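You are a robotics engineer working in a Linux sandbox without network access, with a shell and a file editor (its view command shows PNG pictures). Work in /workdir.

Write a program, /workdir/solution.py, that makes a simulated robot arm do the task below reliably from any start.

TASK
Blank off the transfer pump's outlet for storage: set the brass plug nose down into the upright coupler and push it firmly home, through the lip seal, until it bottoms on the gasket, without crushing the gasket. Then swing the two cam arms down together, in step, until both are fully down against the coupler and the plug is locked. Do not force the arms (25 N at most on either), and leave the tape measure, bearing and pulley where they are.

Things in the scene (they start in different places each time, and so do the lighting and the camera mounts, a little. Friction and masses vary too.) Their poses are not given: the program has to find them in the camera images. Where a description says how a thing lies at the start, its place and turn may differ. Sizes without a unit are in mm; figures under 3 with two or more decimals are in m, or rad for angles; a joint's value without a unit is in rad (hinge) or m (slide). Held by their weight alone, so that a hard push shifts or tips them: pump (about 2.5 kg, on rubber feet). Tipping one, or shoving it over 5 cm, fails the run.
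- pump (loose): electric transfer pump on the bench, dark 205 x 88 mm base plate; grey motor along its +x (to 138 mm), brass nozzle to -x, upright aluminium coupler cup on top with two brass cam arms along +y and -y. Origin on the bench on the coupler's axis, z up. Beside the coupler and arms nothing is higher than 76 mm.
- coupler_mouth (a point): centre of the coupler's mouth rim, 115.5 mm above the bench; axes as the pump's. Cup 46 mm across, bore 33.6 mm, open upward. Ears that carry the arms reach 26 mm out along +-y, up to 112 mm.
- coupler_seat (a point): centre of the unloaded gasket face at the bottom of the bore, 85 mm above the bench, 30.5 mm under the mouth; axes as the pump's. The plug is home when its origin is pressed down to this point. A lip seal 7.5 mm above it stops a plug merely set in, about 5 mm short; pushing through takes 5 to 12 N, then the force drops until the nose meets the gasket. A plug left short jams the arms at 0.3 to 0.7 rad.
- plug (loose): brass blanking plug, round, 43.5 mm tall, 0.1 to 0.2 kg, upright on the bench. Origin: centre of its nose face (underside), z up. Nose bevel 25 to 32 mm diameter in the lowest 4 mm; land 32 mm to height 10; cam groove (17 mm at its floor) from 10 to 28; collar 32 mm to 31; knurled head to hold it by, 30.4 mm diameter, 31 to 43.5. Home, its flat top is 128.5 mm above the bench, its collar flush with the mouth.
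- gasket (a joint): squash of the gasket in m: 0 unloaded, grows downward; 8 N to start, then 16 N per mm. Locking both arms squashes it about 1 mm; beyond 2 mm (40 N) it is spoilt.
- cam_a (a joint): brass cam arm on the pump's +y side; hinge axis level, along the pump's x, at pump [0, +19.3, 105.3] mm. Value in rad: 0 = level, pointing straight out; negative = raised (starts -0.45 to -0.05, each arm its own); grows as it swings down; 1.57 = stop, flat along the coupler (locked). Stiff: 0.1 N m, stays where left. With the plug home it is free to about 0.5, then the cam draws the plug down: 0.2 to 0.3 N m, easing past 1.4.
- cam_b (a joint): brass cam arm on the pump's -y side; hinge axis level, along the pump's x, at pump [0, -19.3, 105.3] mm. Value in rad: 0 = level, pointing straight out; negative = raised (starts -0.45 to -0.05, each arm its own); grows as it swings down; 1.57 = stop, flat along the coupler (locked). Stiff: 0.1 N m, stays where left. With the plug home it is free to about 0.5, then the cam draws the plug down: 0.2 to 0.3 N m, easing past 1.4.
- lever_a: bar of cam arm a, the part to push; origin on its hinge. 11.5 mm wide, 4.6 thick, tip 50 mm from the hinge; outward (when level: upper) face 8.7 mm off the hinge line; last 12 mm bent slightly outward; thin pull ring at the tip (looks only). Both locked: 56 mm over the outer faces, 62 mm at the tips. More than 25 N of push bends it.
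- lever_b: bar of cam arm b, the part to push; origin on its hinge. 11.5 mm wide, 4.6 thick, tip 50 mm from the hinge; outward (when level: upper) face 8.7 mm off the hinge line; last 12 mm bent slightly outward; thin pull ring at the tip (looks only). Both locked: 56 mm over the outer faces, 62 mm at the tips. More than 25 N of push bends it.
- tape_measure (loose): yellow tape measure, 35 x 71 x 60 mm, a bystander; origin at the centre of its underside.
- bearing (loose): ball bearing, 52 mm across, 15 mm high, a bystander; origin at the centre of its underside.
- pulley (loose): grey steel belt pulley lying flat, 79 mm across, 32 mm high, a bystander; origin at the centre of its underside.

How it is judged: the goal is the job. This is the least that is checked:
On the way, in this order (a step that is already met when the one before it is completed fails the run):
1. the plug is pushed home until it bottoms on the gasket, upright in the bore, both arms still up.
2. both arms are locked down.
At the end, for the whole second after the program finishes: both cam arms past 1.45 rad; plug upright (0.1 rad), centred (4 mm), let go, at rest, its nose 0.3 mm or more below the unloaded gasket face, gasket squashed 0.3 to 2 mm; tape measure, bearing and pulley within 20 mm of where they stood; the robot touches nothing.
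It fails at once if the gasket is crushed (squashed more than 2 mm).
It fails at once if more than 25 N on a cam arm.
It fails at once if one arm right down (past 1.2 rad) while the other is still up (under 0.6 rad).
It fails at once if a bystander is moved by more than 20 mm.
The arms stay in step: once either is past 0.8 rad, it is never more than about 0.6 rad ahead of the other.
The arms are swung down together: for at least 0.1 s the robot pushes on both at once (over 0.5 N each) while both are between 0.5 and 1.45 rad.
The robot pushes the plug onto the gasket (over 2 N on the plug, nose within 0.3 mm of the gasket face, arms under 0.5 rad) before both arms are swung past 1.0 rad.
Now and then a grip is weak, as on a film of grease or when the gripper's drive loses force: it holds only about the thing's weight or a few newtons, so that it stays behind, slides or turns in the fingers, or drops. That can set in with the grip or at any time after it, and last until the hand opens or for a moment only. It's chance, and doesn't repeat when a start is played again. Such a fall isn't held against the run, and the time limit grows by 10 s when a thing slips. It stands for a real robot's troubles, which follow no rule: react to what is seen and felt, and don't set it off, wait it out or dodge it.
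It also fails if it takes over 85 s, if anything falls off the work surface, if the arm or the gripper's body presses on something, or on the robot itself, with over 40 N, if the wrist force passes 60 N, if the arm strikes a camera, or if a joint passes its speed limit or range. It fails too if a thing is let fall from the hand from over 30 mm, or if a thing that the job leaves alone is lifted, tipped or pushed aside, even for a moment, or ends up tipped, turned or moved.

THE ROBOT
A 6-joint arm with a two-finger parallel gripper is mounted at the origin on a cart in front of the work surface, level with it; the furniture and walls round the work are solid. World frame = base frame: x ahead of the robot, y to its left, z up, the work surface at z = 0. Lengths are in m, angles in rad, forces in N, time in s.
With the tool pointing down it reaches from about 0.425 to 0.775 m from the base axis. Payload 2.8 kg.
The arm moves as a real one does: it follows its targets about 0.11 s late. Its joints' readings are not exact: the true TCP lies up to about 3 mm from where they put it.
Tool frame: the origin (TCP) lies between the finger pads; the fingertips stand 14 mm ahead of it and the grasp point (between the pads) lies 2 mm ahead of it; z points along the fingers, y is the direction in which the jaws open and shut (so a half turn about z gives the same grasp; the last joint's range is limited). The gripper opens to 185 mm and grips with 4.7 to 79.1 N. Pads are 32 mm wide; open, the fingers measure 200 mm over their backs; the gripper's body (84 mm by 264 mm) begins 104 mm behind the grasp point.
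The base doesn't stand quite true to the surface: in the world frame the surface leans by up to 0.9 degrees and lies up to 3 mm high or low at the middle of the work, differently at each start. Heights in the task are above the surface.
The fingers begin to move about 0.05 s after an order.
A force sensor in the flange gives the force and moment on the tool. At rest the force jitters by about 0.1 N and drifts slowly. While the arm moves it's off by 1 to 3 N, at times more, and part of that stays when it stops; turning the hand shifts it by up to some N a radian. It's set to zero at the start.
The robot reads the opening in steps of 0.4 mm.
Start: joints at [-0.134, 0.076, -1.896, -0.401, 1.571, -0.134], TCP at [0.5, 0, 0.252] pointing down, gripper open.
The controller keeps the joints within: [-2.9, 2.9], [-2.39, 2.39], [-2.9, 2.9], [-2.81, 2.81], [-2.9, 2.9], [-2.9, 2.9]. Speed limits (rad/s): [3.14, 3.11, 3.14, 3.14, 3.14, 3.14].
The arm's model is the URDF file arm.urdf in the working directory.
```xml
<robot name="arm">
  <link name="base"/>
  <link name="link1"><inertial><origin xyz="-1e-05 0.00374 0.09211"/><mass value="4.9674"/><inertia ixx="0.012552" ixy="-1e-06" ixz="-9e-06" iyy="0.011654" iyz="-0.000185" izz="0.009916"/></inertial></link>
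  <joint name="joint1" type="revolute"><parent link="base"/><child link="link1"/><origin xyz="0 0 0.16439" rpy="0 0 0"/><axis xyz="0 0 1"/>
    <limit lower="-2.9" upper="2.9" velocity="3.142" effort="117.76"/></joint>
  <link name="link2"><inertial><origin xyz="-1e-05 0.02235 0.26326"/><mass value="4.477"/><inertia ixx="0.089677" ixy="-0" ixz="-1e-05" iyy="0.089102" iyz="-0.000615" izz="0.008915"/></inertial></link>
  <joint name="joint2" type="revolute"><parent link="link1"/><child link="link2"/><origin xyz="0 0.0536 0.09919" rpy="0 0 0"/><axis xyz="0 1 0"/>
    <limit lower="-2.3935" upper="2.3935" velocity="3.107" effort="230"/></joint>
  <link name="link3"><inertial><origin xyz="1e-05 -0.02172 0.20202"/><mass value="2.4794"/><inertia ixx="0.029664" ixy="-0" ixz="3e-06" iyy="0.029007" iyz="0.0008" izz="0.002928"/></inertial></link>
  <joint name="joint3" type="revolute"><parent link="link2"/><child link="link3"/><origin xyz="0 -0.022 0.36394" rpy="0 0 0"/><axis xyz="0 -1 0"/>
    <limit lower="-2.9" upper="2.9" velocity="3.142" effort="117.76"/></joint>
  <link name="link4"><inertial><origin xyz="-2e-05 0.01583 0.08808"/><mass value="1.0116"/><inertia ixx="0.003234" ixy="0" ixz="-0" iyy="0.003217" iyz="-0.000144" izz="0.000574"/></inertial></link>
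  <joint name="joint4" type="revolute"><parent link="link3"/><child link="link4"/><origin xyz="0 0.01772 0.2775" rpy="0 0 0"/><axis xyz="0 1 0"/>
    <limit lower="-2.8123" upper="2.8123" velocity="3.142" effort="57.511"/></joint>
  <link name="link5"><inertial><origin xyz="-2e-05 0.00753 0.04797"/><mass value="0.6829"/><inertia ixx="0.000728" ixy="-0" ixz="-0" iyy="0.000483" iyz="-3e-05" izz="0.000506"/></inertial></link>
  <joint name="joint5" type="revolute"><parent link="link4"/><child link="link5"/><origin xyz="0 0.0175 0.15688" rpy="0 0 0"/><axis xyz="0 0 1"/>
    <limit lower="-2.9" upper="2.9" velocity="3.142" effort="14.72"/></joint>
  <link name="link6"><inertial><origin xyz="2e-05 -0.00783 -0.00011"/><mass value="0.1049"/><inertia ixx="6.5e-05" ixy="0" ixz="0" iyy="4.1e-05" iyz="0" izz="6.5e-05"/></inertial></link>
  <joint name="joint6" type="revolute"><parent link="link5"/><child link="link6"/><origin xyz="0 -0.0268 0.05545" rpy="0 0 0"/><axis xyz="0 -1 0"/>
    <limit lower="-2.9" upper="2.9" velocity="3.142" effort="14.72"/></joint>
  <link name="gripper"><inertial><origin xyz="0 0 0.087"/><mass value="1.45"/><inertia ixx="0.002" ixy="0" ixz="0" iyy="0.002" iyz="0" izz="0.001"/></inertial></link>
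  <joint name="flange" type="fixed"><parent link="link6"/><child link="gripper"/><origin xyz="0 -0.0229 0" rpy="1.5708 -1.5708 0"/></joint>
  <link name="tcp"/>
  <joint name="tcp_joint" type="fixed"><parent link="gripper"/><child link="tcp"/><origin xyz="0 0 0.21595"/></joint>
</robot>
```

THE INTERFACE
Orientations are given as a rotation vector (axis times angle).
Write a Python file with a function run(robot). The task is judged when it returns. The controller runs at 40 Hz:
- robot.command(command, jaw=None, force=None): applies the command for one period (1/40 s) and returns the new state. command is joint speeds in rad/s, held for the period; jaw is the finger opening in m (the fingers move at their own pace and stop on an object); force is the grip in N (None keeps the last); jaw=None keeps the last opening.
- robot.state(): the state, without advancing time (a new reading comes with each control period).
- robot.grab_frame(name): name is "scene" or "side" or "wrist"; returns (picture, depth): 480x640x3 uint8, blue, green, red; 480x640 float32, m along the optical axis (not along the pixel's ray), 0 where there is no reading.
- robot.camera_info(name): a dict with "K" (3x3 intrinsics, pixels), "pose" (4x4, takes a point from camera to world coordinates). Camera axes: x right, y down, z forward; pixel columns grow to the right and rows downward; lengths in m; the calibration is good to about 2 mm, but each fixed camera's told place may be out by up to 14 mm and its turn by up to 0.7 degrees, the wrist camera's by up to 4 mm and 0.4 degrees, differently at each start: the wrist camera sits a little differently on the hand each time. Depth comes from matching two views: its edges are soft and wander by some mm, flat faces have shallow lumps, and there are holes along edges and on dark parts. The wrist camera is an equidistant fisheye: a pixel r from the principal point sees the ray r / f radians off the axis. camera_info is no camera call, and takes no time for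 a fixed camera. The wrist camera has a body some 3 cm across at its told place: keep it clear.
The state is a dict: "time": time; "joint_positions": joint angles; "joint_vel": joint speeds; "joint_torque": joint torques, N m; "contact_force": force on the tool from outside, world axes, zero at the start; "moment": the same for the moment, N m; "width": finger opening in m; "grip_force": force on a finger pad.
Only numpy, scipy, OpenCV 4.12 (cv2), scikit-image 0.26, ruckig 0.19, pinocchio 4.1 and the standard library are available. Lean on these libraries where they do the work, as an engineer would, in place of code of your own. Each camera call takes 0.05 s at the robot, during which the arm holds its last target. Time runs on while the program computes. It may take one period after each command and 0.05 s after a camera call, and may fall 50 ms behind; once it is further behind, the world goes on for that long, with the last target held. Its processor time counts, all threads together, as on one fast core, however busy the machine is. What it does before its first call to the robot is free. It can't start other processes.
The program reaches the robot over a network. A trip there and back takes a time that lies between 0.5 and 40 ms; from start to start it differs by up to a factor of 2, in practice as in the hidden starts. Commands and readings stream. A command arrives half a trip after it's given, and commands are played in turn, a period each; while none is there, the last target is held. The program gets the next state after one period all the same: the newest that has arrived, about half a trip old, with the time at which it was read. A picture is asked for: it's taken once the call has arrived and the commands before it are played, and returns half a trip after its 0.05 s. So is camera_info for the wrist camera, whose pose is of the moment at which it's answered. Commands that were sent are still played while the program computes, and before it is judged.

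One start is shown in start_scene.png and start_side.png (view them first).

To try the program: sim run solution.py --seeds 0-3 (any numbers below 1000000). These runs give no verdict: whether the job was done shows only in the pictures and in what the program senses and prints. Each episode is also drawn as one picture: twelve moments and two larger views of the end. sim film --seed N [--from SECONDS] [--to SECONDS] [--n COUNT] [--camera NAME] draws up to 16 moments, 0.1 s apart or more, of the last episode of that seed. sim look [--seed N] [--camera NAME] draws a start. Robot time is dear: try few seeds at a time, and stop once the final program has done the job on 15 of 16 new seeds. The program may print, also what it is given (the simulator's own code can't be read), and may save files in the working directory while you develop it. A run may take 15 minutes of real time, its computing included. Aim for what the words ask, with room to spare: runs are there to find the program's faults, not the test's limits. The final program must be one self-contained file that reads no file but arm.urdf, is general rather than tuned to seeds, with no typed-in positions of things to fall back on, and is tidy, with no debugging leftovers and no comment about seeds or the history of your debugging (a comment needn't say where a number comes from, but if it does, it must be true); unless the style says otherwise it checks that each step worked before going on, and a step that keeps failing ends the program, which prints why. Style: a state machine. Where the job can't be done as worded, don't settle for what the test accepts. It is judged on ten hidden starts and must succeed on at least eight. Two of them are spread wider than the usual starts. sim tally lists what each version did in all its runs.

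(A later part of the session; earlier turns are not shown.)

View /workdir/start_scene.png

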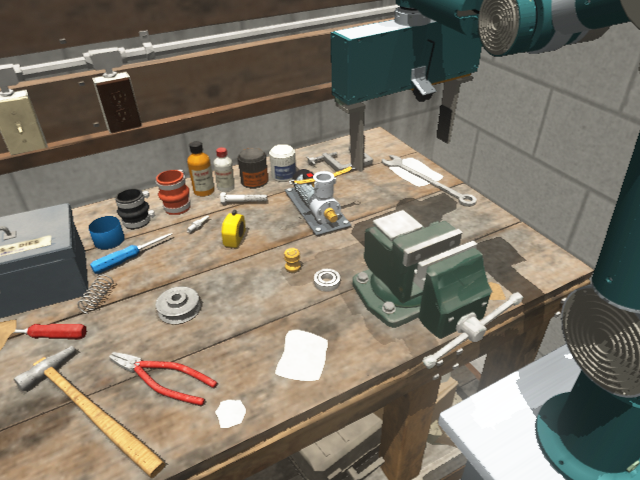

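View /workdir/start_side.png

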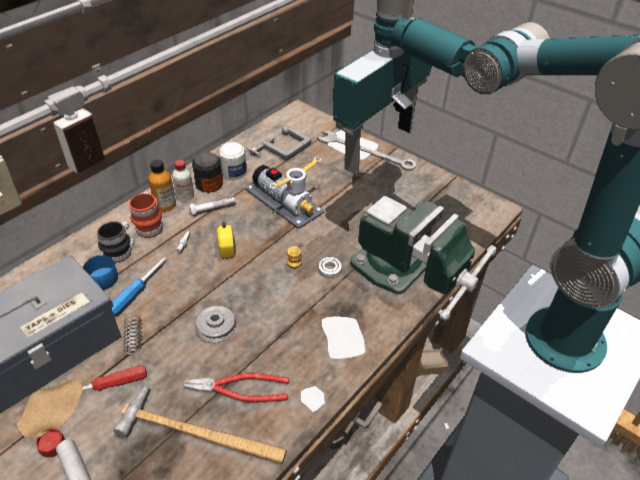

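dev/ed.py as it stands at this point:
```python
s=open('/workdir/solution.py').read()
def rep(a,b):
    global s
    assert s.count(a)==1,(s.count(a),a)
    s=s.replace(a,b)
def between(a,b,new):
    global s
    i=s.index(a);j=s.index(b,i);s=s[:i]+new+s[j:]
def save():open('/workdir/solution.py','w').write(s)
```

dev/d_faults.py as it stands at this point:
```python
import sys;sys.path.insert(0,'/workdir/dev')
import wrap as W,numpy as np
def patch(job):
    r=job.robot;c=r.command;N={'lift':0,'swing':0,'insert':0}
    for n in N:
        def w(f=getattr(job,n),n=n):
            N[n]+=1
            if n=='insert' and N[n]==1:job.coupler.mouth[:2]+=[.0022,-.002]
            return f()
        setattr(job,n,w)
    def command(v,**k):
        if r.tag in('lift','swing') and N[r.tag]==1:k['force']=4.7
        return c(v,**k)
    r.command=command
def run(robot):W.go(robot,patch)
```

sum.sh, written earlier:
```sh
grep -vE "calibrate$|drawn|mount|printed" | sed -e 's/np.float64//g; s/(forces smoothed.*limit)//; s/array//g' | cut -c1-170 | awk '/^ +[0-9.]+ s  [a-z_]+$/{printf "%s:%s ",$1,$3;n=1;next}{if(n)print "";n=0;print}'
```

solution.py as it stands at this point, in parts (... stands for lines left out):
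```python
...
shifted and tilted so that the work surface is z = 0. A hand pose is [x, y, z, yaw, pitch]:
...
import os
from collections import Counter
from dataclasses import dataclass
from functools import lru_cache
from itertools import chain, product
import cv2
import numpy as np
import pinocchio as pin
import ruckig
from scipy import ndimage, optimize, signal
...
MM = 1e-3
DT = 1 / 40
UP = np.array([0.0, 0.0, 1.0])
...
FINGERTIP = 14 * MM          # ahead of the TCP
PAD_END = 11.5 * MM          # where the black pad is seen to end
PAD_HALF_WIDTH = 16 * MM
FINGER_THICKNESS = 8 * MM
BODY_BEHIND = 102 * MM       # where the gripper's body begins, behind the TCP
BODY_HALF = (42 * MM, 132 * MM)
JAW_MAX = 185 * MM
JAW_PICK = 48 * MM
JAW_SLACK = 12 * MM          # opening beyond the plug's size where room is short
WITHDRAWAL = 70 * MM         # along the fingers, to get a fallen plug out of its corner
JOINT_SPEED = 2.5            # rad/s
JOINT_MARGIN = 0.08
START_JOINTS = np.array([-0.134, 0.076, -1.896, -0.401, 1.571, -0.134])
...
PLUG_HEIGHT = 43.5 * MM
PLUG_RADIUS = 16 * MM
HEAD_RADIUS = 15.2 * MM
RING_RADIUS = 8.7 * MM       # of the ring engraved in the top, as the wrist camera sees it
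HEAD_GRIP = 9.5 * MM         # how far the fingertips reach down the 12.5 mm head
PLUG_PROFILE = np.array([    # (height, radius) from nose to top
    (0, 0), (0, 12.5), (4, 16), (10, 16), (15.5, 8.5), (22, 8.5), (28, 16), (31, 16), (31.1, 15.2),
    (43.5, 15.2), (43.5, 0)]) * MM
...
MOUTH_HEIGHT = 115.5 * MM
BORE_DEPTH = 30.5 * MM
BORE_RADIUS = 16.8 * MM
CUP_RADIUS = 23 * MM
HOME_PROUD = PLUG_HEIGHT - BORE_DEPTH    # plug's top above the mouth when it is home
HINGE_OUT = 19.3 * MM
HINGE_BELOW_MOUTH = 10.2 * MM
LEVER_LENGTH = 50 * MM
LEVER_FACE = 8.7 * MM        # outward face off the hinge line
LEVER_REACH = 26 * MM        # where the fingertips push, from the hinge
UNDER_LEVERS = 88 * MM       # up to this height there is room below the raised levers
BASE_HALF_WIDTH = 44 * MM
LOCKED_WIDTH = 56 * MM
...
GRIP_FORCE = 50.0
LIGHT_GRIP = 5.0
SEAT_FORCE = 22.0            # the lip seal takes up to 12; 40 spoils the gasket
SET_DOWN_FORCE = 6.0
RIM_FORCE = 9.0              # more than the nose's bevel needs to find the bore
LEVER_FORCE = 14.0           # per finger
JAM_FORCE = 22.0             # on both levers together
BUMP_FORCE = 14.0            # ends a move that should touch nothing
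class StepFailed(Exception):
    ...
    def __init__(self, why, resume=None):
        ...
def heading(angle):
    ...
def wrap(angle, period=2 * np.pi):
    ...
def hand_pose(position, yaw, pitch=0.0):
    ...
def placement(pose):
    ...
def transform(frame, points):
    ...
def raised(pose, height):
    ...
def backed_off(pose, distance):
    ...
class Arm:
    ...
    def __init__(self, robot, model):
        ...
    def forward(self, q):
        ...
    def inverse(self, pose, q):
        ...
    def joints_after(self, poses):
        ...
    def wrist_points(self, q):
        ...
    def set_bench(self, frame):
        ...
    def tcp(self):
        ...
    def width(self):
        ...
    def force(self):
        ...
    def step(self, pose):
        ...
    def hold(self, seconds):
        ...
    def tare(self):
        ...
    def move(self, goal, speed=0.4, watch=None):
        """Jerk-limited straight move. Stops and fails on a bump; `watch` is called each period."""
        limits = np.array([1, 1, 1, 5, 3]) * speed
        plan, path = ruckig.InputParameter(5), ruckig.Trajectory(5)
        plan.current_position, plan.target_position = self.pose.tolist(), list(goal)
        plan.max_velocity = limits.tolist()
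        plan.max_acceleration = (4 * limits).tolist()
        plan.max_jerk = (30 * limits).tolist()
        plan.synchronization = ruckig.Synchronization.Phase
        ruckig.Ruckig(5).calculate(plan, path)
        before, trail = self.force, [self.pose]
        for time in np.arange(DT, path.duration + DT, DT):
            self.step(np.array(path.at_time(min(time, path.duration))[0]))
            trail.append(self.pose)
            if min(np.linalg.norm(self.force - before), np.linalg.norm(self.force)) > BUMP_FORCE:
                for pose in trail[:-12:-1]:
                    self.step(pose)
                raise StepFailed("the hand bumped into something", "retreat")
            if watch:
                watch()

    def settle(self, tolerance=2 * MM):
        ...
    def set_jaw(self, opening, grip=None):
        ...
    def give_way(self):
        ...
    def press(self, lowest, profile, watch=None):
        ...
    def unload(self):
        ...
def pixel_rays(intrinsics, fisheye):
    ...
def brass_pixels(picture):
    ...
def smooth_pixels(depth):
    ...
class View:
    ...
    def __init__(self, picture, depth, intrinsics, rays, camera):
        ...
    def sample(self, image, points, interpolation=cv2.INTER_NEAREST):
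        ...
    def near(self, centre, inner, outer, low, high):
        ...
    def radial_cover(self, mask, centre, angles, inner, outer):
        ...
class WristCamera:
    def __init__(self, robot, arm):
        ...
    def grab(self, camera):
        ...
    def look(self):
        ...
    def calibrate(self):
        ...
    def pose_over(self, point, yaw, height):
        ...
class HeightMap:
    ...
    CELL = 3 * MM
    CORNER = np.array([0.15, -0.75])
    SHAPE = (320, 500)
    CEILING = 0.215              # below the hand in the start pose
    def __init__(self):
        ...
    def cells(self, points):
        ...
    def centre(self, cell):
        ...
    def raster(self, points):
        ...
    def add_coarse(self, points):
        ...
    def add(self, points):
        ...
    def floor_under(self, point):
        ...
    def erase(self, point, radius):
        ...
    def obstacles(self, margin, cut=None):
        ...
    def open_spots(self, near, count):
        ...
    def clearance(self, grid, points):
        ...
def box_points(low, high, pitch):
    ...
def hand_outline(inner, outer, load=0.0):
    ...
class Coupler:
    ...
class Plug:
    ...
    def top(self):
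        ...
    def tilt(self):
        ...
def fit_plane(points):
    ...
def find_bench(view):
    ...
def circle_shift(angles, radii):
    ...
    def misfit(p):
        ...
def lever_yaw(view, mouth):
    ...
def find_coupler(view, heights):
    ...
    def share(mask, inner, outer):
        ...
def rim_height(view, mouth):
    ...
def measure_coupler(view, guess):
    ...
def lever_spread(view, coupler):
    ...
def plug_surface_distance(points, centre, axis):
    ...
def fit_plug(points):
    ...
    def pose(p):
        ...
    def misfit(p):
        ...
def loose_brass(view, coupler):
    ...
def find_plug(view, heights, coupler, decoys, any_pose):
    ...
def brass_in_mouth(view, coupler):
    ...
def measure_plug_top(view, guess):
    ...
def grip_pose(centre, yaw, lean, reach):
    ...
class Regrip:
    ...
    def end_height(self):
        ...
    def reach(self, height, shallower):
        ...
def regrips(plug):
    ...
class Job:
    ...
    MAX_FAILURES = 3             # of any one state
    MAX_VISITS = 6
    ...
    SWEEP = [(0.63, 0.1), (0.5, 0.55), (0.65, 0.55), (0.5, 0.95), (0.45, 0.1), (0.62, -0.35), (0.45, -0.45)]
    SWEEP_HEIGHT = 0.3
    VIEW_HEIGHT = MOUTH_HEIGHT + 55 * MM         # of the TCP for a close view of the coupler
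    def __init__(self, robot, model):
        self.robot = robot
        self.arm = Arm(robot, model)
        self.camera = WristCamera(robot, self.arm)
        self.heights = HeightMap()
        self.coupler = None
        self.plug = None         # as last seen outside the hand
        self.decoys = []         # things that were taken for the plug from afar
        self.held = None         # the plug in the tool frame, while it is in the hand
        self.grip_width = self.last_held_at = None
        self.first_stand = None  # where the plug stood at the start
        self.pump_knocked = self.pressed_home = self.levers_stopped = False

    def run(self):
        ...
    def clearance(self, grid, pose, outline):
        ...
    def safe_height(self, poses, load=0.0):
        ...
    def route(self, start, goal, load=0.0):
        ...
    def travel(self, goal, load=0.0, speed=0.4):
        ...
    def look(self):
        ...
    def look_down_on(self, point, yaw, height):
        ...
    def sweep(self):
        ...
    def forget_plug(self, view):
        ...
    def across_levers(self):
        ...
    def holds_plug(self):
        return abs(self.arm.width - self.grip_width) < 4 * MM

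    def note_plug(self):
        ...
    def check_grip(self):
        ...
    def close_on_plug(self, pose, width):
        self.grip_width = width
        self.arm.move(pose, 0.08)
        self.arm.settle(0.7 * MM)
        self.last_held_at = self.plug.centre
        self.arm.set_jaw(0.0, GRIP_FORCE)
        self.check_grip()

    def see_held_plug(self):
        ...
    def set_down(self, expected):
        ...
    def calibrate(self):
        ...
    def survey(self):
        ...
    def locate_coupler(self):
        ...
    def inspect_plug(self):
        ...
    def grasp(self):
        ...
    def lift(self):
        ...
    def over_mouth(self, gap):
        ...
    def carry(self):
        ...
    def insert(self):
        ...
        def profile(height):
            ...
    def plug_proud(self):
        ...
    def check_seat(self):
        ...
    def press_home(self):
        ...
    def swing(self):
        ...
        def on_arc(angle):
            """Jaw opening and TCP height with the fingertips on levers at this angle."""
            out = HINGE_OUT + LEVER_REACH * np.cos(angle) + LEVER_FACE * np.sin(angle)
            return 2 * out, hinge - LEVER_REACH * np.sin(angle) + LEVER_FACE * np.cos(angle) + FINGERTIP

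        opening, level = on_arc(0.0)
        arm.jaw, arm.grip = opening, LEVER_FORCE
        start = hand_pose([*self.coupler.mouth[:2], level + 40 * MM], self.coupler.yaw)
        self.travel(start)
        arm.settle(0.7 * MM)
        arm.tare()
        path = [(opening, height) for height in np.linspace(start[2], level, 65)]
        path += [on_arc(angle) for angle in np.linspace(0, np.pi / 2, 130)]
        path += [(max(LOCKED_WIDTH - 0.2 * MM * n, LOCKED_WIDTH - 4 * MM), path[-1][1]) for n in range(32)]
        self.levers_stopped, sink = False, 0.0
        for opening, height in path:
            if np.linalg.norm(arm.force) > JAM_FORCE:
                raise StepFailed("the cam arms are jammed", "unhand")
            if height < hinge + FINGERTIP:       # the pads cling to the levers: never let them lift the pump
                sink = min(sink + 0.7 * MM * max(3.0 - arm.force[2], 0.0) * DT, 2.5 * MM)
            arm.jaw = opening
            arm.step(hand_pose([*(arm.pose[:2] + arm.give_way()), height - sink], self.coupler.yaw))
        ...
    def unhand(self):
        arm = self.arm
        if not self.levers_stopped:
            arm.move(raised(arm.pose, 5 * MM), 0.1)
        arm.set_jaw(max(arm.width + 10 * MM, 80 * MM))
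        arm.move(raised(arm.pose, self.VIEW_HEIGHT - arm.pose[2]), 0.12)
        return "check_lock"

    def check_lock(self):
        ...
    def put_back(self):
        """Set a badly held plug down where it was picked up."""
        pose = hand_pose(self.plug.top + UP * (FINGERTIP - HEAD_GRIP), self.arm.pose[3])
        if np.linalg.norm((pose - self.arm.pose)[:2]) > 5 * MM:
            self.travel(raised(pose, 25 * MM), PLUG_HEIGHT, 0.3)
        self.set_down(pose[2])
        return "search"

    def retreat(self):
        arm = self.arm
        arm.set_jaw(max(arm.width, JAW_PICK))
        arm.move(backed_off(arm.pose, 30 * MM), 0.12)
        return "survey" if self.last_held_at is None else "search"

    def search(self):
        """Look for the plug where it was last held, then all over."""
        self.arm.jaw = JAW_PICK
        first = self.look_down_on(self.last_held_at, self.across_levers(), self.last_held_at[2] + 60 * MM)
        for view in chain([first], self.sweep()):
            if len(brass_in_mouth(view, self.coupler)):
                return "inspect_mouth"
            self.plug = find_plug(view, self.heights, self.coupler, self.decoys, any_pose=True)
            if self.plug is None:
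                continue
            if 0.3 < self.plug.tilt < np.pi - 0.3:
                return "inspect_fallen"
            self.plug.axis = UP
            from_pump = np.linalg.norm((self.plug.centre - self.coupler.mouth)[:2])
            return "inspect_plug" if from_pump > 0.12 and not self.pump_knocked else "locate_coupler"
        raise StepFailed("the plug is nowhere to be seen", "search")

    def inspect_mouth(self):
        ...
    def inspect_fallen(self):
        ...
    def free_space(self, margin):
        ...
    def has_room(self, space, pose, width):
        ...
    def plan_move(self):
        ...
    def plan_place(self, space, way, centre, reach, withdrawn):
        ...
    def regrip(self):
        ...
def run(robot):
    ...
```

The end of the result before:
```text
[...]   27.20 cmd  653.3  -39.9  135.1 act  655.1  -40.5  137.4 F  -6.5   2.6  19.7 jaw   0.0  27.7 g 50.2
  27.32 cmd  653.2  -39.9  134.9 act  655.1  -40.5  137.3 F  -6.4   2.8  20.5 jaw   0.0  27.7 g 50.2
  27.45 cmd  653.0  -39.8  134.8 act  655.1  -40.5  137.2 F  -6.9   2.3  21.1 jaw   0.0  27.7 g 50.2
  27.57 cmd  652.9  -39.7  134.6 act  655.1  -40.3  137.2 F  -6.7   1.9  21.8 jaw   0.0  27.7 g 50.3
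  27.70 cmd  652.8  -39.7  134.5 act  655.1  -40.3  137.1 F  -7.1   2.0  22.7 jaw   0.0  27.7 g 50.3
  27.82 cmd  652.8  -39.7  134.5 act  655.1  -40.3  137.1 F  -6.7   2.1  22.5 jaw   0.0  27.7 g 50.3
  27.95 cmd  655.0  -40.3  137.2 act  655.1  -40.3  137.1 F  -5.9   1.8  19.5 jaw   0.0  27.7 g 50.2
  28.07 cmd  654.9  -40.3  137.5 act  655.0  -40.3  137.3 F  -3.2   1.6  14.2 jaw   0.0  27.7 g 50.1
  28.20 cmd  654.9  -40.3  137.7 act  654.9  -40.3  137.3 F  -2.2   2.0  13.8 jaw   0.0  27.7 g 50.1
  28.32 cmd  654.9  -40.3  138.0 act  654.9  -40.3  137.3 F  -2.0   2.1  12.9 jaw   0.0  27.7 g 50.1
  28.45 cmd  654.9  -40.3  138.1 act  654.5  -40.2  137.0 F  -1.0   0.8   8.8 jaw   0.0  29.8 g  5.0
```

```bash
cd /workdir/dev; python - <<'E'
from ed import *
rep("        before, trail = self.force, [self.pose]\n","        before, trail, bumped = self.force, [self.pose], 0\n")
rep('''            if min(np.linalg.norm(self.force - before), np.linalg.norm(self.force)) > BUMP_FORCE:
''','''            pushed = min(np.linalg.norm(self.force - before), np.linalg.norm(self.force)) > BUMP_FORCE
            bumped = bumped + 1 if pushed else 0
            if bumped >= 2:                      # a single jolt may be the fingers snapping shut
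''')
rep("return abs(self.arm.width - self.grip_width) < 4 * MM",'''"""Whether the plug is between the fingers, if only by the edge of its head."""
        return self.arm.jaw == 0.0 and self.arm.width > self.grip_width - 12 * MM''')
rep("        self.grip_width = width\n","        self.pick_pose, self.grip_width = pose, width\n")
rep('''        self.arm.set_jaw(0.0, GRIP_FORCE)
        self.check_grip()
''','''        self.arm.set_jaw(0.0, GRIP_FORCE)
        if abs(self.arm.width - width) > 4 * MM:
            raise StepFailed(f"the fingers closed to {self.arm.width / MM:.0f} mm, not on the plug", "retreat")
''')
rep("self.grip_width = self.last_held_at = None","self.pick_pose = self.grip_width = self.last_held_at = None")
between("        pose = hand_pose(self.plug.top + UP * (FINGERTIP - HEAD_GRIP), self.arm.pose[3])","    def search(",'''        if np.linalg.norm((self.pick_pose - self.arm.pose)[:2]) > 5 * MM:
            self.travel(raised(self.pick_pose, 25 * MM), PLUG_HEIGHT, 0.2)
        self.set_down(self.pick_pose[2])
        return "search"

    def retreat(self):
        arm = self.arm
        arm.hold(0.2)
        if self.holds_plug():
            return "put_back"
        arm.set_jaw(max(min(arm.width + JAW_SLACK, JAW_MAX), JAW_PICK))
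        arm.move(backed_off(arm.pose, 30 * MM), 0.12)
        return "survey" if self.last_held_at is None else "search"

''')
rep('''        if not self.levers_stopped:
            arm.move(raised(arm.pose, 5 * MM), 0.1)
''','''        if arm.force[2] > LEVER_FORCE:
            arm.unload()
''')
rep("            arm.jaw = opening\n","            arm.jaw = max(opening, arm.width - 6 * MM)      # held-up fingers must not snap shut\n")
save()
E
cd ..; sim run dev/d_faults.py --seeds 23 | sh dev/sum.sh; cat solution.py
```

```text
seed 23: ran (58.82 s, 0.54 s of it while the program computed)
  peaks : {'wrist_N': 20.78, 'joint_speed': 0.68}
0.1:survey 0.8:locate_coupler 2.3:inspect_plug 4.8:grasp 6.9:lift 
           see_held_plug (([-0.0005,  0.0001,  0.0046]), ([ 0.0067, -0.005 , -1.    ]))
             failed: the grip on the plug is weak
7.6:put_back 10.3:search 11.1:inspect_plug 11.9:grasp 14.1:lift 
           see_held_plug (([-0.0002,  0.0001,  0.0045]), ([-0.0059,  0.0071, -1.    ]))
14.8:carry 
           see_held_plug (([-0.0002,  0.0001,  0.0045]), ([-0.0072, -0.0019, -1.    ]))
19.0:insert 
             failed: the plug has caught in the coupler's mouth
22.2:carry 
           see_held_plug (([-0.0001,  0.0001,  0.0044]), ([ 0.0068, -0.0042, -1.    ]))
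22.6:insert 
             failed: the plug has caught in the coupler's mouth
26.3:carry 
           see_held_plug (([-0.0002,  0.0001,  0.0044]), ([-0.0052, -0.0028, -1.    ]))
26.7:insert 
    depth 0.0308 True [-5.5462  3.7269 21.8156] 50.04948601126671
37.2:check_seat 
           plug_proud 0.0137
38.7:swing 
             failed: the cam arms stopped 69.6 mm apart
45.6:unhand 47.0:check_lock 
           plug_proud 0.0123
    spread 0.0425
             failed: the cam arms are not fully down
48.0:swing 54.9:unhand 56.4:check_lock 
           plug_proud 0.0123
    spread 0.03325
    The plug is home and both cam arms are locked.
    /workdir/dev/r_16744978.pkl
1 run
"""Blank off the pump's outlet: seat the brass plug in the coupler and lock both cam arms.

The job is a state machine (class Job). Positions are in the bench frame: the world frame
shifted and tilted so that the work surface is z = 0. A hand pose is [x, y, z, yaw, pitch]:
the TCP, the heading of the tool's x axis, and a tilt about the jaw axis (0 = pointing down).
"""
import os
from collections import Counter
from dataclasses import dataclass
from functools import lru_cache
from itertools import chain, product

import cv2
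import numpy as np
import pinocchio as pin
import ruckig
from scipy import ndimage, optimize, signal

cv2.setNumThreads(1)

MM = 1e-3
DT = 1 / 40
UP = np.array([0.0, 0.0, 1.0])

# Hand
FINGERTIP = 14 * MM          # ahead of the TCP
PAD_END = 11.5 * MM          # where the black pad is seen to end
PAD_HALF_WIDTH = 16 * MM
FINGER_THICKNESS = 8 * MM
BODY_BEHIND = 102 * MM       # where the gripper's body begins, behind the TCP
BODY_HALF = (42 * MM, 132 * MM)
JAW_MAX = 185 * MM
JAW_PICK = 48 * MM
JAW_SLACK = 12 * MM          # opening beyond the plug's size where room is short
WITHDRAWAL = 70 * MM         # along the fingers, to get a fallen plug out of its corner
JOINT_SPEED = 2.5            # rad/s
JOINT_MARGIN = 0.08
START_JOINTS = np.array([-0.134, 0.076, -1.896, -0.401, 1.571, -0.134])

# Plug
PLUG_HEIGHT = 43.5 * MM
PLUG_RADIUS = 16 * MM
HEAD_RADIUS = 15.2 * MM
RING_RADIUS = 8.7 * MM       # of the ring engraved in the top, as the wrist camera sees it
HEAD_GRIP = 9.5 * MM         # how far the fingertips reach down the 12.5 mm head
PLUG_PROFILE = np.array([    # (height, radius) from nose to top
    (0, 0), (0, 12.5), (4, 16), (10, 16), (15.5, 8.5), (22, 8.5), (28, 16), (31, 16), (31.1, 15.2),
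    (43.5, 15.2), (43.5, 0)]) * MM

# Pump
MOUTH_HEIGHT = 115.5 * MM
BORE_DEPTH = 30.5 * MM
BORE_RADIUS = 16.8 * MM
CUP_RADIUS = 23 * MM
HOME_PROUD = PLUG_HEIGHT - BORE_DEPTH    # plug's top above the mouth when it is home
HINGE_OUT = 19.3 * MM
HINGE_BELOW_MOUTH = 10.2 * MM
LEVER_LENGTH = 50 * MM
LEVER_FACE = 8.7 * MM        # outward face off the hinge line
LEVER_REACH = 26 * MM        # where the fingertips push, from the hinge
UNDER_LEVERS = 88 * MM       # up to this height there is room below the raised levers
BASE_HALF_WIDTH = 44 * MM
LOCKED_WIDTH = 56 * MM

# Forces, N
GRIP_FORCE = 50.0
LIGHT_GRIP = 5.0
SEAT_FORCE = 22.0            # the lip seal takes up to 12; 40 spoils the gasket
SET_DOWN_FORCE = 6.0
RIM_FORCE = 9.0              # more than the nose's bevel needs to find the bore
LEVER_FORCE = 14.0           # per finger
JAM_FORCE = 22.0             # on both levers together
BUMP_FORCE = 14.0            # ends a move that should touch nothing


class StepFailed(Exception):
    """A step did not work; `resume` names the state to go on with (None: give up)."""

    def __init__(self, why, resume=None):
        super().__init__(why)
        self.resume = resume


def heading(angle):
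    return np.array([np.cos(angle), np.sin(angle), 0.0])


def wrap(angle, period=2 * np.pi):
    return (angle + period / 2) % period - period / 2


def hand_pose(position, yaw, pitch=0.0):
    return np.array([*position, yaw, pitch], float)


def placement(pose):
    rotation = pin.rpy.rpyToMatrix(np.pi, 0, pose[3]) @ pin.rpy.rpyToMatrix(0, pose[4], 0)
    return pin.SE3(rotation, np.array(pose[:3]))


def transform(frame, points):
    return points @ frame.rotation.T.astype(points.dtype) + frame.translation.astype(points.dtype)


def raised(pose, height):
    return pose + [0, 0, height, 0, 0]


def backed_off(pose, distance):
    return pose - [*(placement(pose).rotation[:, 2] * distance), 0, 0]


# ---------------------------------------------------------------------------------- motion

class Arm:
    """Cartesian motion and force readings in the bench frame."""

    def __init__(self, robot, model):
        self.robot, self.model, self.data = robot, model, model.createData()
        self.tcp_id = model.getFrameId("tcp")
        self.state = robot.state()
        self.q = np.array(self.state["joint_positions"])      # the controller's target
        if np.abs(self.q - START_JOINTS).max() < 0.003:       # the first reading includes some sag
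            self.q = START_JOINTS.copy()
        self.bench = pin.SE3.Identity()
        self.jaw, self.grip = JAW_MAX, GRIP_FORCE
        self.force_zero = np.zeros(3)
        start = self.forward(self.q)
        self.pose = hand_pose(start.translation, np.arctan2(start.rotation[1, 0], start.rotation[0, 0]))

    def forward(self, q):
        pin.framesForwardKinematics(self.model, self.data, q)
        return self.bench.actInv(self.data.oMf[self.tcp_id])

    def inverse(self, pose, q):
        """Joint angles near q that give the pose, or None."""
        goal = placement(pose)
        for _ in range(15):
            error = pin.log6(self.forward(q).actInv(goal)).vector
            if np.abs(error).max() < 1e-6:
                return q if np.all(np.abs(q) < self.model.upperPositionLimit - JOINT_MARGIN) else None
            jacobian = pin.computeFrameJacobian(self.model, self.data, q, self.tcp_id)
            q = q + np.clip(np.linalg.solve(jacobian, error), -0.3, 0.3)
        return None

    def joints_after(self, poses):
        """Joint angles at the end of straight moves through the poses, or None if out of reach."""
        q, previous = self.q, self.pose
        for pose in poses:
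            for between in np.linspace(previous, pose, 8)[1:]:
                q = self.inverse(between, q)
                if q is None:
                    return None
            previous = pose
        return q

    def wrist_points(self, q):
        """Points along the middle of the link that carries the wrist."""
        self.forward(q)
        ends = [self.bench.actInv(self.data.oMi[joint].translation) for joint in (4, 6)]
        return np.linspace(*ends, 6)

    def set_bench(self, frame):
        """Take `frame`, given in the present bench frame, as the new one."""
        self.bench = self.bench * frame
        self.pose[:3] = self.forward(self.q).translation

    @property
    def tcp(self):
        return self.forward(np.asarray(self.state["joint_positions"]))

    @property
    def width(self):
        return self.state["width"]

    @property
    def force(self):
        return self.bench.rotation.T @ self.state["contact_force"] - self.force_zero

    def step(self, pose):
        """Drive to a nearby pose in one period, or in more if a joint would be too fast."""
        q = self.inverse(pose, self.q)
        if q is None:
            raise StepFailed("the hand's target is out of reach")
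        periods = int(np.abs(q - self.q).max() / (JOINT_SPEED * DT)) + 1
        for _ in range(periods):
            self.state = self.robot.command((q - self.q) / (periods * DT), jaw=self.jaw, force=self.grip)
        self.q, self.pose = q, np.array(pose)

    def hold(self, seconds):
        for _ in range(round(seconds / DT)):
            self.step(self.pose)

    def tare(self):
        readings = []
        for _ in range(4):
            self.hold(DT)
            readings.append(self.force)
        self.force_zero = self.force_zero + np.mean(readings, axis=0)

    def move(self, goal, speed=0.4, watch=None):
        """Jerk-limited straight move. Stops and fails on a bump; `watch` is called each period."""
        limits = np.array([1, 1, 1, 5, 3]) * speed
        plan, path = ruckig.InputParameter(5), ruckig.Trajectory(5)
        plan.current_position, plan.target_position = self.pose.tolist(), list(goal)
        plan.max_velocity = limits.tolist()
        plan.max_acceleration = (4 * limits).tolist()
        plan.max_jerk = (30 * limits).tolist()
        plan.synchronization = ruckig.Synchronization.Phase
        ruckig.Ruckig(5).calculate(plan, path)
        before, trail, bumped = self.force, [self.pose], 0
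        for time in np.arange(DT, path.duration + DT, DT):
            self.step(np.array(path.at_time(min(time, path.duration))[0]))
            trail.append(self.pose)
            pushed = min(np.linalg.norm(self.force - before), np.linalg.norm(self.force)) > BUMP_FORCE
            bumped = bumped + 1 if pushed else 0
            if bumped >= 2:                      # a single jolt may be the fingers snapping shut
                for pose in trail[:-12:-1]:
                    self.step(pose)
                raise StepFailed("the hand bumped into something", "retreat")
            if watch:
                watch()

    def settle(self, tolerance=2 * MM):
        """Wait, a second at most, until the arm is still and near its target."""
        self.hold(0.2)
        for _ in range(32):
            if (np.abs(self.state["joint_vel"]).max() < 0.012
                    and np.linalg.norm(self.tcp.translation - self.pose[:3]) < tolerance):
                break
            self.hold(DT)

    def set_jaw(self, opening, grip=None):
        """Work the fingers and wait until they have stopped."""
        self.jaw, self.grip = opening, grip or self.grip
        widths = []
        while len(widths) < 8 or (np.ptp(widths[-5:]) > 0.3 * MM and len(widths) < 80):
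            self.hold(DT)
            widths.append(self.width)

    def give_way(self):
        """Sideways shift for one period that relieves a sideways force."""
        side = self.force[:2]
        size = np.linalg.norm(side)
        excess = max(size - 1.5 - 0.2 * abs(self.force[2]), 0.0)
        return side / max(size, 1e-6) * min(0.8 * MM * excess, 5 * MM) * DT

    def press(self, lowest, profile, watch=None):
        """Go down, giving way sideways, until stopped (True) or the TCP is at `lowest` (False).

        profile(height) gives the speed and the force that stops the hand. The joints stick
        whenever they reverse, so this is one unbroken stroke.
        """
        for _ in range(round(14 / DT)):
            height, push = self.tcp.translation[2], self.force[2]
            speed, force = profile(height)
            if push >= force:
                return True
            if height <= lowest:
                break
            if push > 4.0:
                speed = min(speed, 1.0 * MM + 0.2 * MM * (force - push))
            self.step(self.pose + [*self.give_way(), -speed * DT, 0, 0])
            if watch:
                watch()
        return False

    def unload(self):
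        """Ease off a downward push, so that neither arm nor gasket springs when the hand lets go."""
        self.step(np.r_[self.tcp.translation, self.pose[3:]])
        for _ in range(20):
            if self.force[2] < 9.0:
                break
            self.step(self.pose + [*self.give_way(), 2 * MM * DT, 0, 0])


# ---------------------------------------------------------------------------------- cameras

def pixel_rays(intrinsics, fisheye):
    """Ray of every pixel, scaled to unit depth along the optical axis."""
    rows, columns = np.mgrid[:480, :640].astype(np.float32)
    x = (columns - intrinsics[0, 2]) / intrinsics[0, 0]
    y = (rows - intrinsics[1, 2]) / intrinsics[1, 1]
    angle = np.hypot(x, y) + 1e-9
    scale = np.tan(angle) / angle if fisheye else 1.0
    return np.dstack([x * scale, y * scale, np.ones_like(x)]).astype(np.float32)


def brass_pixels(picture):
    blue, green, red = cv2.split(picture.astype(np.float32))
    return (green > 1.62 * blue) & (green > 0.62 * red) & (red > 0.95 * green) & (red > 45)


def smooth_pixels(depth):
    """Pixels with a depth reading that are not on the soft edge between two surfaces."""
    spread = cv2.morphologyEx(depth, cv2.MORPH_GRADIENT, np.ones((3, 3), np.uint8))
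    return (depth > 0) & (spread < 0.025 * depth)


class View:
    """One wrist picture with its points, in the frame in which `camera` is given."""

    def __init__(self, picture, depth, intrinsics, rays, camera):
        self.picture, self.depth, self.intrinsics, self.camera = picture, depth, intrinsics, camera
        self.points = transform(camera, rays * depth[..., None])
        self.height = np.where(depth > 0, self.points[..., 2], -1).astype(np.float32)
        self.brass = brass_pixels(picture)
        self.solid = smooth_pixels(depth)

    def sample(self, image, points, interpolation=cv2.INTER_NEAREST):
        """Values of `image` where a 2-D array of points appears in the fisheye picture."""
        x, y, z = np.moveaxis(transform(self.camera.inverse(), points), -1, 0)
        radius = np.hypot(x, y) + 1e-9
        scale = self.intrinsics[0, 0] * np.arctan2(radius, z) / radius
        columns, rows = self.intrinsics[0, 2] + scale * x, self.intrinsics[1, 2] + scale * y
        return cv2.remap(image.astype(np.float32), columns.astype(np.float32), rows.astype(np.float32),
                         interpolation)

    def near(self, centre, inner, outer, low, high):
        """Mask of the points in an upright hollow cylinder round `centre`."""
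        distance = np.hypot(self.points[..., 0] - centre[0], self.points[..., 1] - centre[1])
        rise = self.height - centre[2]
        return (distance >= inner) & (distance < outer) & (rise > low) & (rise < high)

    def radial_cover(self, mask, centre, angles, inner, outer):
        """Length that `mask` covers on each level spoke from `centre`."""
        spokes = np.array([heading(a) for a in angles])
        points = centre + spokes[:, None] * np.linspace(inner, outer, 60)[None, :, None]
        return self.sample(mask, points, cv2.INTER_LINEAR).mean(axis=1) * (outer - inner)


class WristCamera:
    def __init__(self, robot, arm):
        self.robot, self.arm = robot, arm
< truncated lines 368-1009 >
...P + 2 * MM or self.arm.state["grip_force"] < GRIP_FORCE / 3:
            raise StepFailed("the grip on the plug is weak", "put_back")
        return "carry"

    def over_mouth(self, gap):
        """Hand pose that holds the plug upright with its nose `gap` above the centre of the mouth."""
        pitch = np.arctan2(self.held.axis[0], -self.held.axis[2])
        pose = hand_pose(self.coupler.mouth + UP * (PLUG_HEIGHT + gap), self.across_levers(),
                         pitch if abs(pitch) > 0.05 else 0.0)
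        pose[:3] -= placement(pose).rotation @ self.held.top
        return pose

    def carry(self):
        self.travel(self.over_mouth(25 * MM), PLUG_HEIGHT - HEAD_GRIP, 0.2)
        self.see_held_plug()
        return "insert"

    def insert(self):
        """Lower the plug into the bore and push it on, through the seal, onto the gasket."""
        arm = self.arm
        arm.move(self.over_mouth(25 * MM), 0.1)
        arm.settle(0.7 * MM)
        arm.tare()
        entry = self.over_mouth(0.0)[2]

        def profile(height):
            speed = np.interp((entry - height) / MM, [-10, -3, 4, 7, 16, 20], [30, 7, 7, 16, 16, 4.5]) * MM
            return speed, RIM_FORCE if entry - height < 6 * MM else SEAT_FORCE

        stopped = arm.press(entry - BORE_DEPTH - 2.5 * MM, profile, self.check_grip)
        arm.hold(0.2)
        depth, side = entry - arm.tcp.translation[2], arm.force[:2]
        if depth < 15 * MM:
            self.coupler.mouth[:2] += 1.3 * MM * side / max(np.linalg.norm(side), 2.0)
            arm.move(raised(arm.pose, depth + 25 * MM), 0.1)
            raise StepFailed("the plug has caught in the coupler's mouth", "carry")
        # A plug that slides in the fingers lets the hand sink too deep, and loads the fingertips.
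        self.pressed_home = (stopped and abs(depth - BORE_DEPTH - 0.5 * MM) < 0.8 * MM
                             and abs(arm.state["grip_force"] - GRIP_FORCE) < 2.0)
        print('depth',round(depth,4),stopped,arm.force,arm.state["grip_force"])#DBG
        arm.unload()
        arm.set_jaw(0.0, LIGHT_GRIP)             # brakes the plug while the gasket recovers
        arm.set_jaw(62 * MM, GRIP_FORCE)
        arm.move(raised(arm.pose, 35 * MM), 0.08)
        return "check_seat"

    def plug_proud(self):
        """Height of the plug's top above the rim, and the view; updates the coupler's place."""
        mouth = self.coupler.mouth
        view = self.look_down_on(mouth, self.coupler.yaw, self.VIEW_HEIGHT)
        plug = measure_plug_top(view, mouth + UP * (HOME_PROUD + 3 * MM))
        if plug is None:
            raise StepFailed("the plug is not in the coupler", "search")
        shift = ((plug.centre if plug.tilt > 0.06 else plug.top) - mouth)[:2]
        mouth[:2] += shift * (0.5 if np.linalg.norm(shift) < 2.5 * MM else 1.0)    # the plug has play in the bore
        mouth[2] = rim_height(view, mouth)
        return plug.top[2] - mouth[2], view

    def check_seat(self):
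        self.arm.jaw = 2 * (HINGE_OUT + LEVER_REACH)
        proud, _ = self.plug_proud()
        return "swing" if self.pressed_home and proud < HOME_PROUD + 2 * MM else "press_home"

    def press_home(self):
        """Push the plug, which stands in the bore, down with the shut fingertips."""
        arm = self.arm
        home = hand_pose(self.coupler.mouth + UP * (HOME_PROUD + FINGERTIP), self.coupler.yaw)
        arm.jaw = 4 * MM
        self.travel(raised(home, 35 * MM))
        arm.set_jaw(arm.jaw, GRIP_FORCE)
        arm.settle(0.7 * MM)
        arm.tare()
        stopped = arm.press(home[2] - 4 * MM, lambda height: (
            np.interp((height - home[2]) / MM, [11, 20], [4.5, 35]) * MM, SEAT_FORCE))
        arm.hold(0.2)
        short = arm.tcp.translation[2] - home[2]
        self.pressed_home = stopped and short < 2.5 * MM
        print('short',short,arm.force)#DBG
        arm.unload()
        arm.move(raised(arm.pose, 35 * MM), 0.08)
        if not self.pressed_home:
            raise StepFailed(f"the plug stops {short / MM:.1f} mm short of home", "check_seat")
        return "check_seat"

    # States: locking

    def swing(self):
        """Lead both levers down with the fingertips, along the arcs that they turn on."""
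        arm = self.arm
        hinge = self.coupler.mouth[2] - HINGE_BELOW_MOUTH

        def on_arc(angle):
            """Jaw opening and TCP height with the fingertips on levers at this angle."""
            out = HINGE_OUT + LEVER_REACH * np.cos(angle) + LEVER_FACE * np.sin(angle)
            return 2 * out, hinge - LEVER_REACH * np.sin(angle) + LEVER_FACE * np.cos(angle) + FINGERTIP

        opening, level = on_arc(0.0)
        arm.jaw, arm.grip = opening, LEVER_FORCE
        start = hand_pose([*self.coupler.mouth[:2], level + 40 * MM], self.coupler.yaw)
        self.travel(start)
        arm.settle(0.7 * MM)
        arm.tare()
        path = [(opening, height) for height in np.linspace(start[2], level, 65)]
        path += [on_arc(angle) for angle in np.linspace(0, np.pi / 2, 130)]
        path += [(max(LOCKED_WIDTH - 0.2 * MM * n, LOCKED_WIDTH - 4 * MM), path[-1][1]) for n in range(32)]
        self.levers_stopped, sink = False, 0.0
        for opening, height in path:
            if np.linalg.norm(arm.force) > JAM_FORCE:
                raise StepFailed("the cam arms are jammed", "unhand")
            if height < hinge + FINGERTIP:       # the pads cling to the levers: never let them lift the pump
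                sink = min(sink + 0.7 * MM * max(3.0 - arm.force[2], 0.0) * DT, 2.5 * MM)
            arm.jaw = max(opening, arm.width - 6 * MM)      # held-up fingers must not snap shut
            arm.step(hand_pose([*(arm.pose[:2] + arm.give_way()), height - sink], self.coupler.yaw))
        if abs(arm.width - LOCKED_WIDTH) > 1.5 * MM:
            raise StepFailed(f"the cam arms stopped {arm.width / MM:.1f} mm apart", "unhand")
        self.levers_stopped = True
        return "unhand"

    def unhand(self):
        arm = self.arm
        if arm.force[2] > LEVER_FORCE:
            arm.unload()
        arm.set_jaw(max(arm.width + 10 * MM, 80 * MM))
        arm.move(raised(arm.pose, self.VIEW_HEIGHT - arm.pose[2]), 0.12)
        return "check_lock"

    def check_lock(self):
        proud, view = self.plug_proud()
        print('spread',lever_spread(view, self.coupler))#DBG
        if proud > HOME_PROUD + 2 * MM:
            raise StepFailed("the plug is not home", "press_home")
        if not self.levers_stopped or lever_spread(view, self.coupler) > 36 * MM:
            raise StepFailed("the cam arms are not fully down", "swing")
        return "done"

    # States: getting a lost plug back

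    def put_back(self):
        """Set a badly held plug down where it was picked up."""
        if np.linalg.norm((self.pick_pose - self.arm.pose)[:2]) > 5 * MM:
            self.travel(raised(self.pick_pose, 25 * MM), PLUG_HEIGHT, 0.2)
        self.set_down(self.pick_pose[2])
        return "search"

    def retreat(self):
        arm = self.arm
        arm.hold(0.2)
        if self.holds_plug():
            return "put_back"
        arm.set_jaw(max(min(arm.width + JAW_SLACK, JAW_MAX), JAW_PICK))
        arm.move(backed_off(arm.pose, 30 * MM), 0.12)
        return "survey" if self.last_held_at is None else "search"

    def search(self):
        """Look for the plug where it was last held, then all over."""
        self.arm.jaw = JAW_PICK
        first = self.look_down_on(self.last_held_at, self.across_levers(), self.last_held_at[2] + 60 * MM)
        for view in chain([first], self.sweep()):
            if len(brass_in_mouth(view, self.coupler)):
                return "inspect_mouth"
            self.plug = find_plug(view, self.heights, self.coupler, self.decoys, any_pose=True)
            if self.plug is None:
                continue
            if 0.3 < self.plug.tilt < np.pi - 0.3:
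                return "inspect_fallen"
            self.plug.axis = UP
            from_pump = np.linalg.norm((self.plug.centre - self.coupler.mouth)[:2])
            return "inspect_plug" if from_pump > 0.12 and not self.pump_knocked else "locate_coupler"
        raise StepFailed("the plug is nowhere to be seen", "search")

    def inspect_mouth(self):
        """The plug has fallen onto the coupler: into the bore, or askew on the rim."""
        self.arm.jaw = JAW_PICK
        view = self.look_down_on(self.coupler.mouth, self.across_levers(), self.VIEW_HEIGHT + 20 * MM)
        points = brass_in_mouth(view, self.coupler)
        if not len(points):
            raise StepFailed("the plug is not on the coupler after all", "search")
        self.plug = measure_plug_top(view, np.percentile(points, 50, axis=0)) or fit_plug(points)[0]
        self.pressed_home, self.pump_knocked = False, True
        if self.plug.tilt < 0.2 and self.plug.top[2] < self.coupler.mouth[2] + HOME_PROUD + 11 * MM:
            return "check_seat"
        self.forget_plug(view)
        return "regrip"

    def inspect_fallen(self):
        """Measure a fallen plug from two sides."""
        self.arm.jaw = JAW_PICK
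        points = []
        for side in (-1, 1):
            view = self.look_down_on(self.plug.centre + side * 45 * MM * heading(self.coupler.yaw),
                                     self.across_levers(), PLUG_HEIGHT + 60 * MM)
            own = loose_brass(view, self.coupler) & view.near(self.plug.centre, 0, 36 * MM, -32 * MM, 32 * MM)
            points.append(view.points[own])
        if sum(map(len, points)) < 200:
            raise StepFailed("the plug is not where it was seen", "search")
        self.plug, misfit = fit_plug(np.vstack(points))
        if abs(self.plug.axis[2]) > 0.95:        # on end: the engraved ring tells which end is up
            ring = measure_plug_top(view, self.plug.centre + UP * PLUG_HEIGHT / 2)
            self.plug.axis = self.plug.axis * np.sign(self.plug.axis[2]) * (1 if ring else -1)
        print('fallen',self.plug,misfit)#DBG
        if misfit > 1.5 * MM:
            raise StepFailed("the fallen plug cannot be made out", "search")
        self.forget_plug(view)
        return "regrip"

    def free_space(self, margin):
        """Obstacle heights for the hand, for its parts that pass under the raised levers, and for the wrist."""
        along, out = np.meshgrid(np.arange(-18, 19) * MM, np.r_[-105:-33, 34:106] * MM)
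        under_levers = (self.coupler.mouth + along[..., None] * heading(self.coupler.yaw)
                        + out[..., None] * heading(self.coupler.yaw + np.pi / 2))
        below = np.where(np.abs(out) < BASE_HALF_WIDTH, 12 * MM, 3 * MM).astype(np.float32)
        overhang = self.heights.obstacles(0)[self.heights.cells(under_levers)] > UNDER_LEVERS
        return (self.heights.obstacles(margin), self.heights.obstacles(margin, (under_levers[overhang], below[overhang])),
                self.heights.obstacles(60 * MM))

    def has_room(self, space, pose, width):
        """Whether the arm gets to `pose`, and hand and wrist clear everything there."""
        points = transform(placement(pose), hand_outline(width, width + JAW_SLACK))
        cells = self.heights.cells(points)
        if np.min(points[:, 2] - np.where(points[:, 2] < UNDER_LEVERS, space[1][cells], space[0][cells])) < 1 * MM:
            return False
        q = self.arm.joints_after([pose])
        if q is None:
            return False
        wrist = self.arm.wrist_points(q)
        return wrist[:, 2].min() > 0.16 and self.heights.clearance(space[2], wrist) > 0.06

    def plan_move(self):
        """The first regrip that has room, with its pick, withdrawn and place poses."""
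        plug, floor = self.plug, self.heights.floor_under(self.plug.centre)
        spots = self.heights.open_spots(floor, 12) + [self.first_stand]
        roomy, tight = self.free_space(9 * MM), self.free_space(3 * MM)
        fits = ((roomy, 0.0), (tight, 0.0), (tight, 5 * MM), (tight, 11 * MM))
        for (space, shallower), way in sorted(product(fits, regrips(plug)), key=lambda pair: pair[1].head is not None):
            reach = way.reach(plug.centre[2] - floor[2], shallower)
            if reach is None:
                continue
            pick = grip_pose(plug.centre, way.yaw, way.lean, reach)
            withdrawn = backed_off(pick, WITHDRAWAL)
            if not (all(self.has_room(space, pose, way.width) for pose in np.linspace(pick, withdrawn, 4))
                    and self.clearance(space[0], withdrawn, hand_outline(0.0, way.width + JAW_SLACK, 25 * MM)) > 0):
                continue
            for spot in spots:
                place = self.plan_place(roomy, way, spot + UP * way.end_height, reach, withdrawn)
                if place is not None:
                    return way, pick, withdrawn, place
        raise StepFailed("the plug lies where the hand cannot get at it")

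    def plan_place(self, space, way, centre, reach, withdrawn):
        """Pose for setting the plug down at `centre` such that it can be taken up again, or None."""
        outward = np.arctan2(centre[1], centre[0])
        for yaw in sorted(outward + np.radians(np.arange(-135, 136, 15)), key=lambda yaw: abs(yaw - way.yaw)):
            place = grip_pose(centre, yaw, way.end_lean, reach)
            if not self.has_room(space, place, way.width):
                continue
            if way.head is not None:
                head = wrap(yaw + way.head - outward)
                again = grip_pose(centre, outward + head, np.pi / 4, -2 * MM)
                if abs(head) > 1.6 or not all(self.has_room(space, pose, 2 * PLUG_RADIUS) for pose in
                                              (again, raised(backed_off(again, WITHDRAWAL + 20 * MM), 60 * MM))):
                    continue
            journey = self.route(self.arm.pose, withdrawn) + self.route(withdrawn, place, 30 * MM)
            if self.arm.joints_after(journey) is not None:
                return place
        return None

    def regrip(self):
        self.pump_knocked |= np.linalg.norm((self.plug.centre - self.coupler.mouth)[:2]) < 0.15
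        way, pick, withdrawn, place = self.plan_move()
        print('plan',way,pick,place)#DBG
        centre = placement(place).act(placement(pick).actInv(self.plug.centre))
        self.arm.jaw = way.width + JAW_SLACK
        self.travel(withdrawn)
        self.close_on_plug(pick, way.width)
        self.arm.move(raised(pick, 4 * MM), 0.1, self.note_plug)
        self.arm.move(raised(withdrawn, 4 * MM), 0.15, self.note_plug)
        self.travel(raised(place, 22 * MM), 30 * MM, 0.3)
        self.check_grip()
        self.set_down(place[2])
        self.heights.add(centre + box_points(-np.full(3, PLUG_RADIUS), (PLUG_RADIUS, PLUG_RADIUS, PLUG_HEIGHT / 2), 2 * MM))
        self.last_held_at = centre
        return "search"


def run(robot):
    urdf = os.path.join(os.path.dirname(os.path.abspath(__file__)), "arm.urdf")
    Job(robot, pin.buildModelFromUrdf(urdf if os.path.exists(urdf) else "arm.urdf")).run()
```

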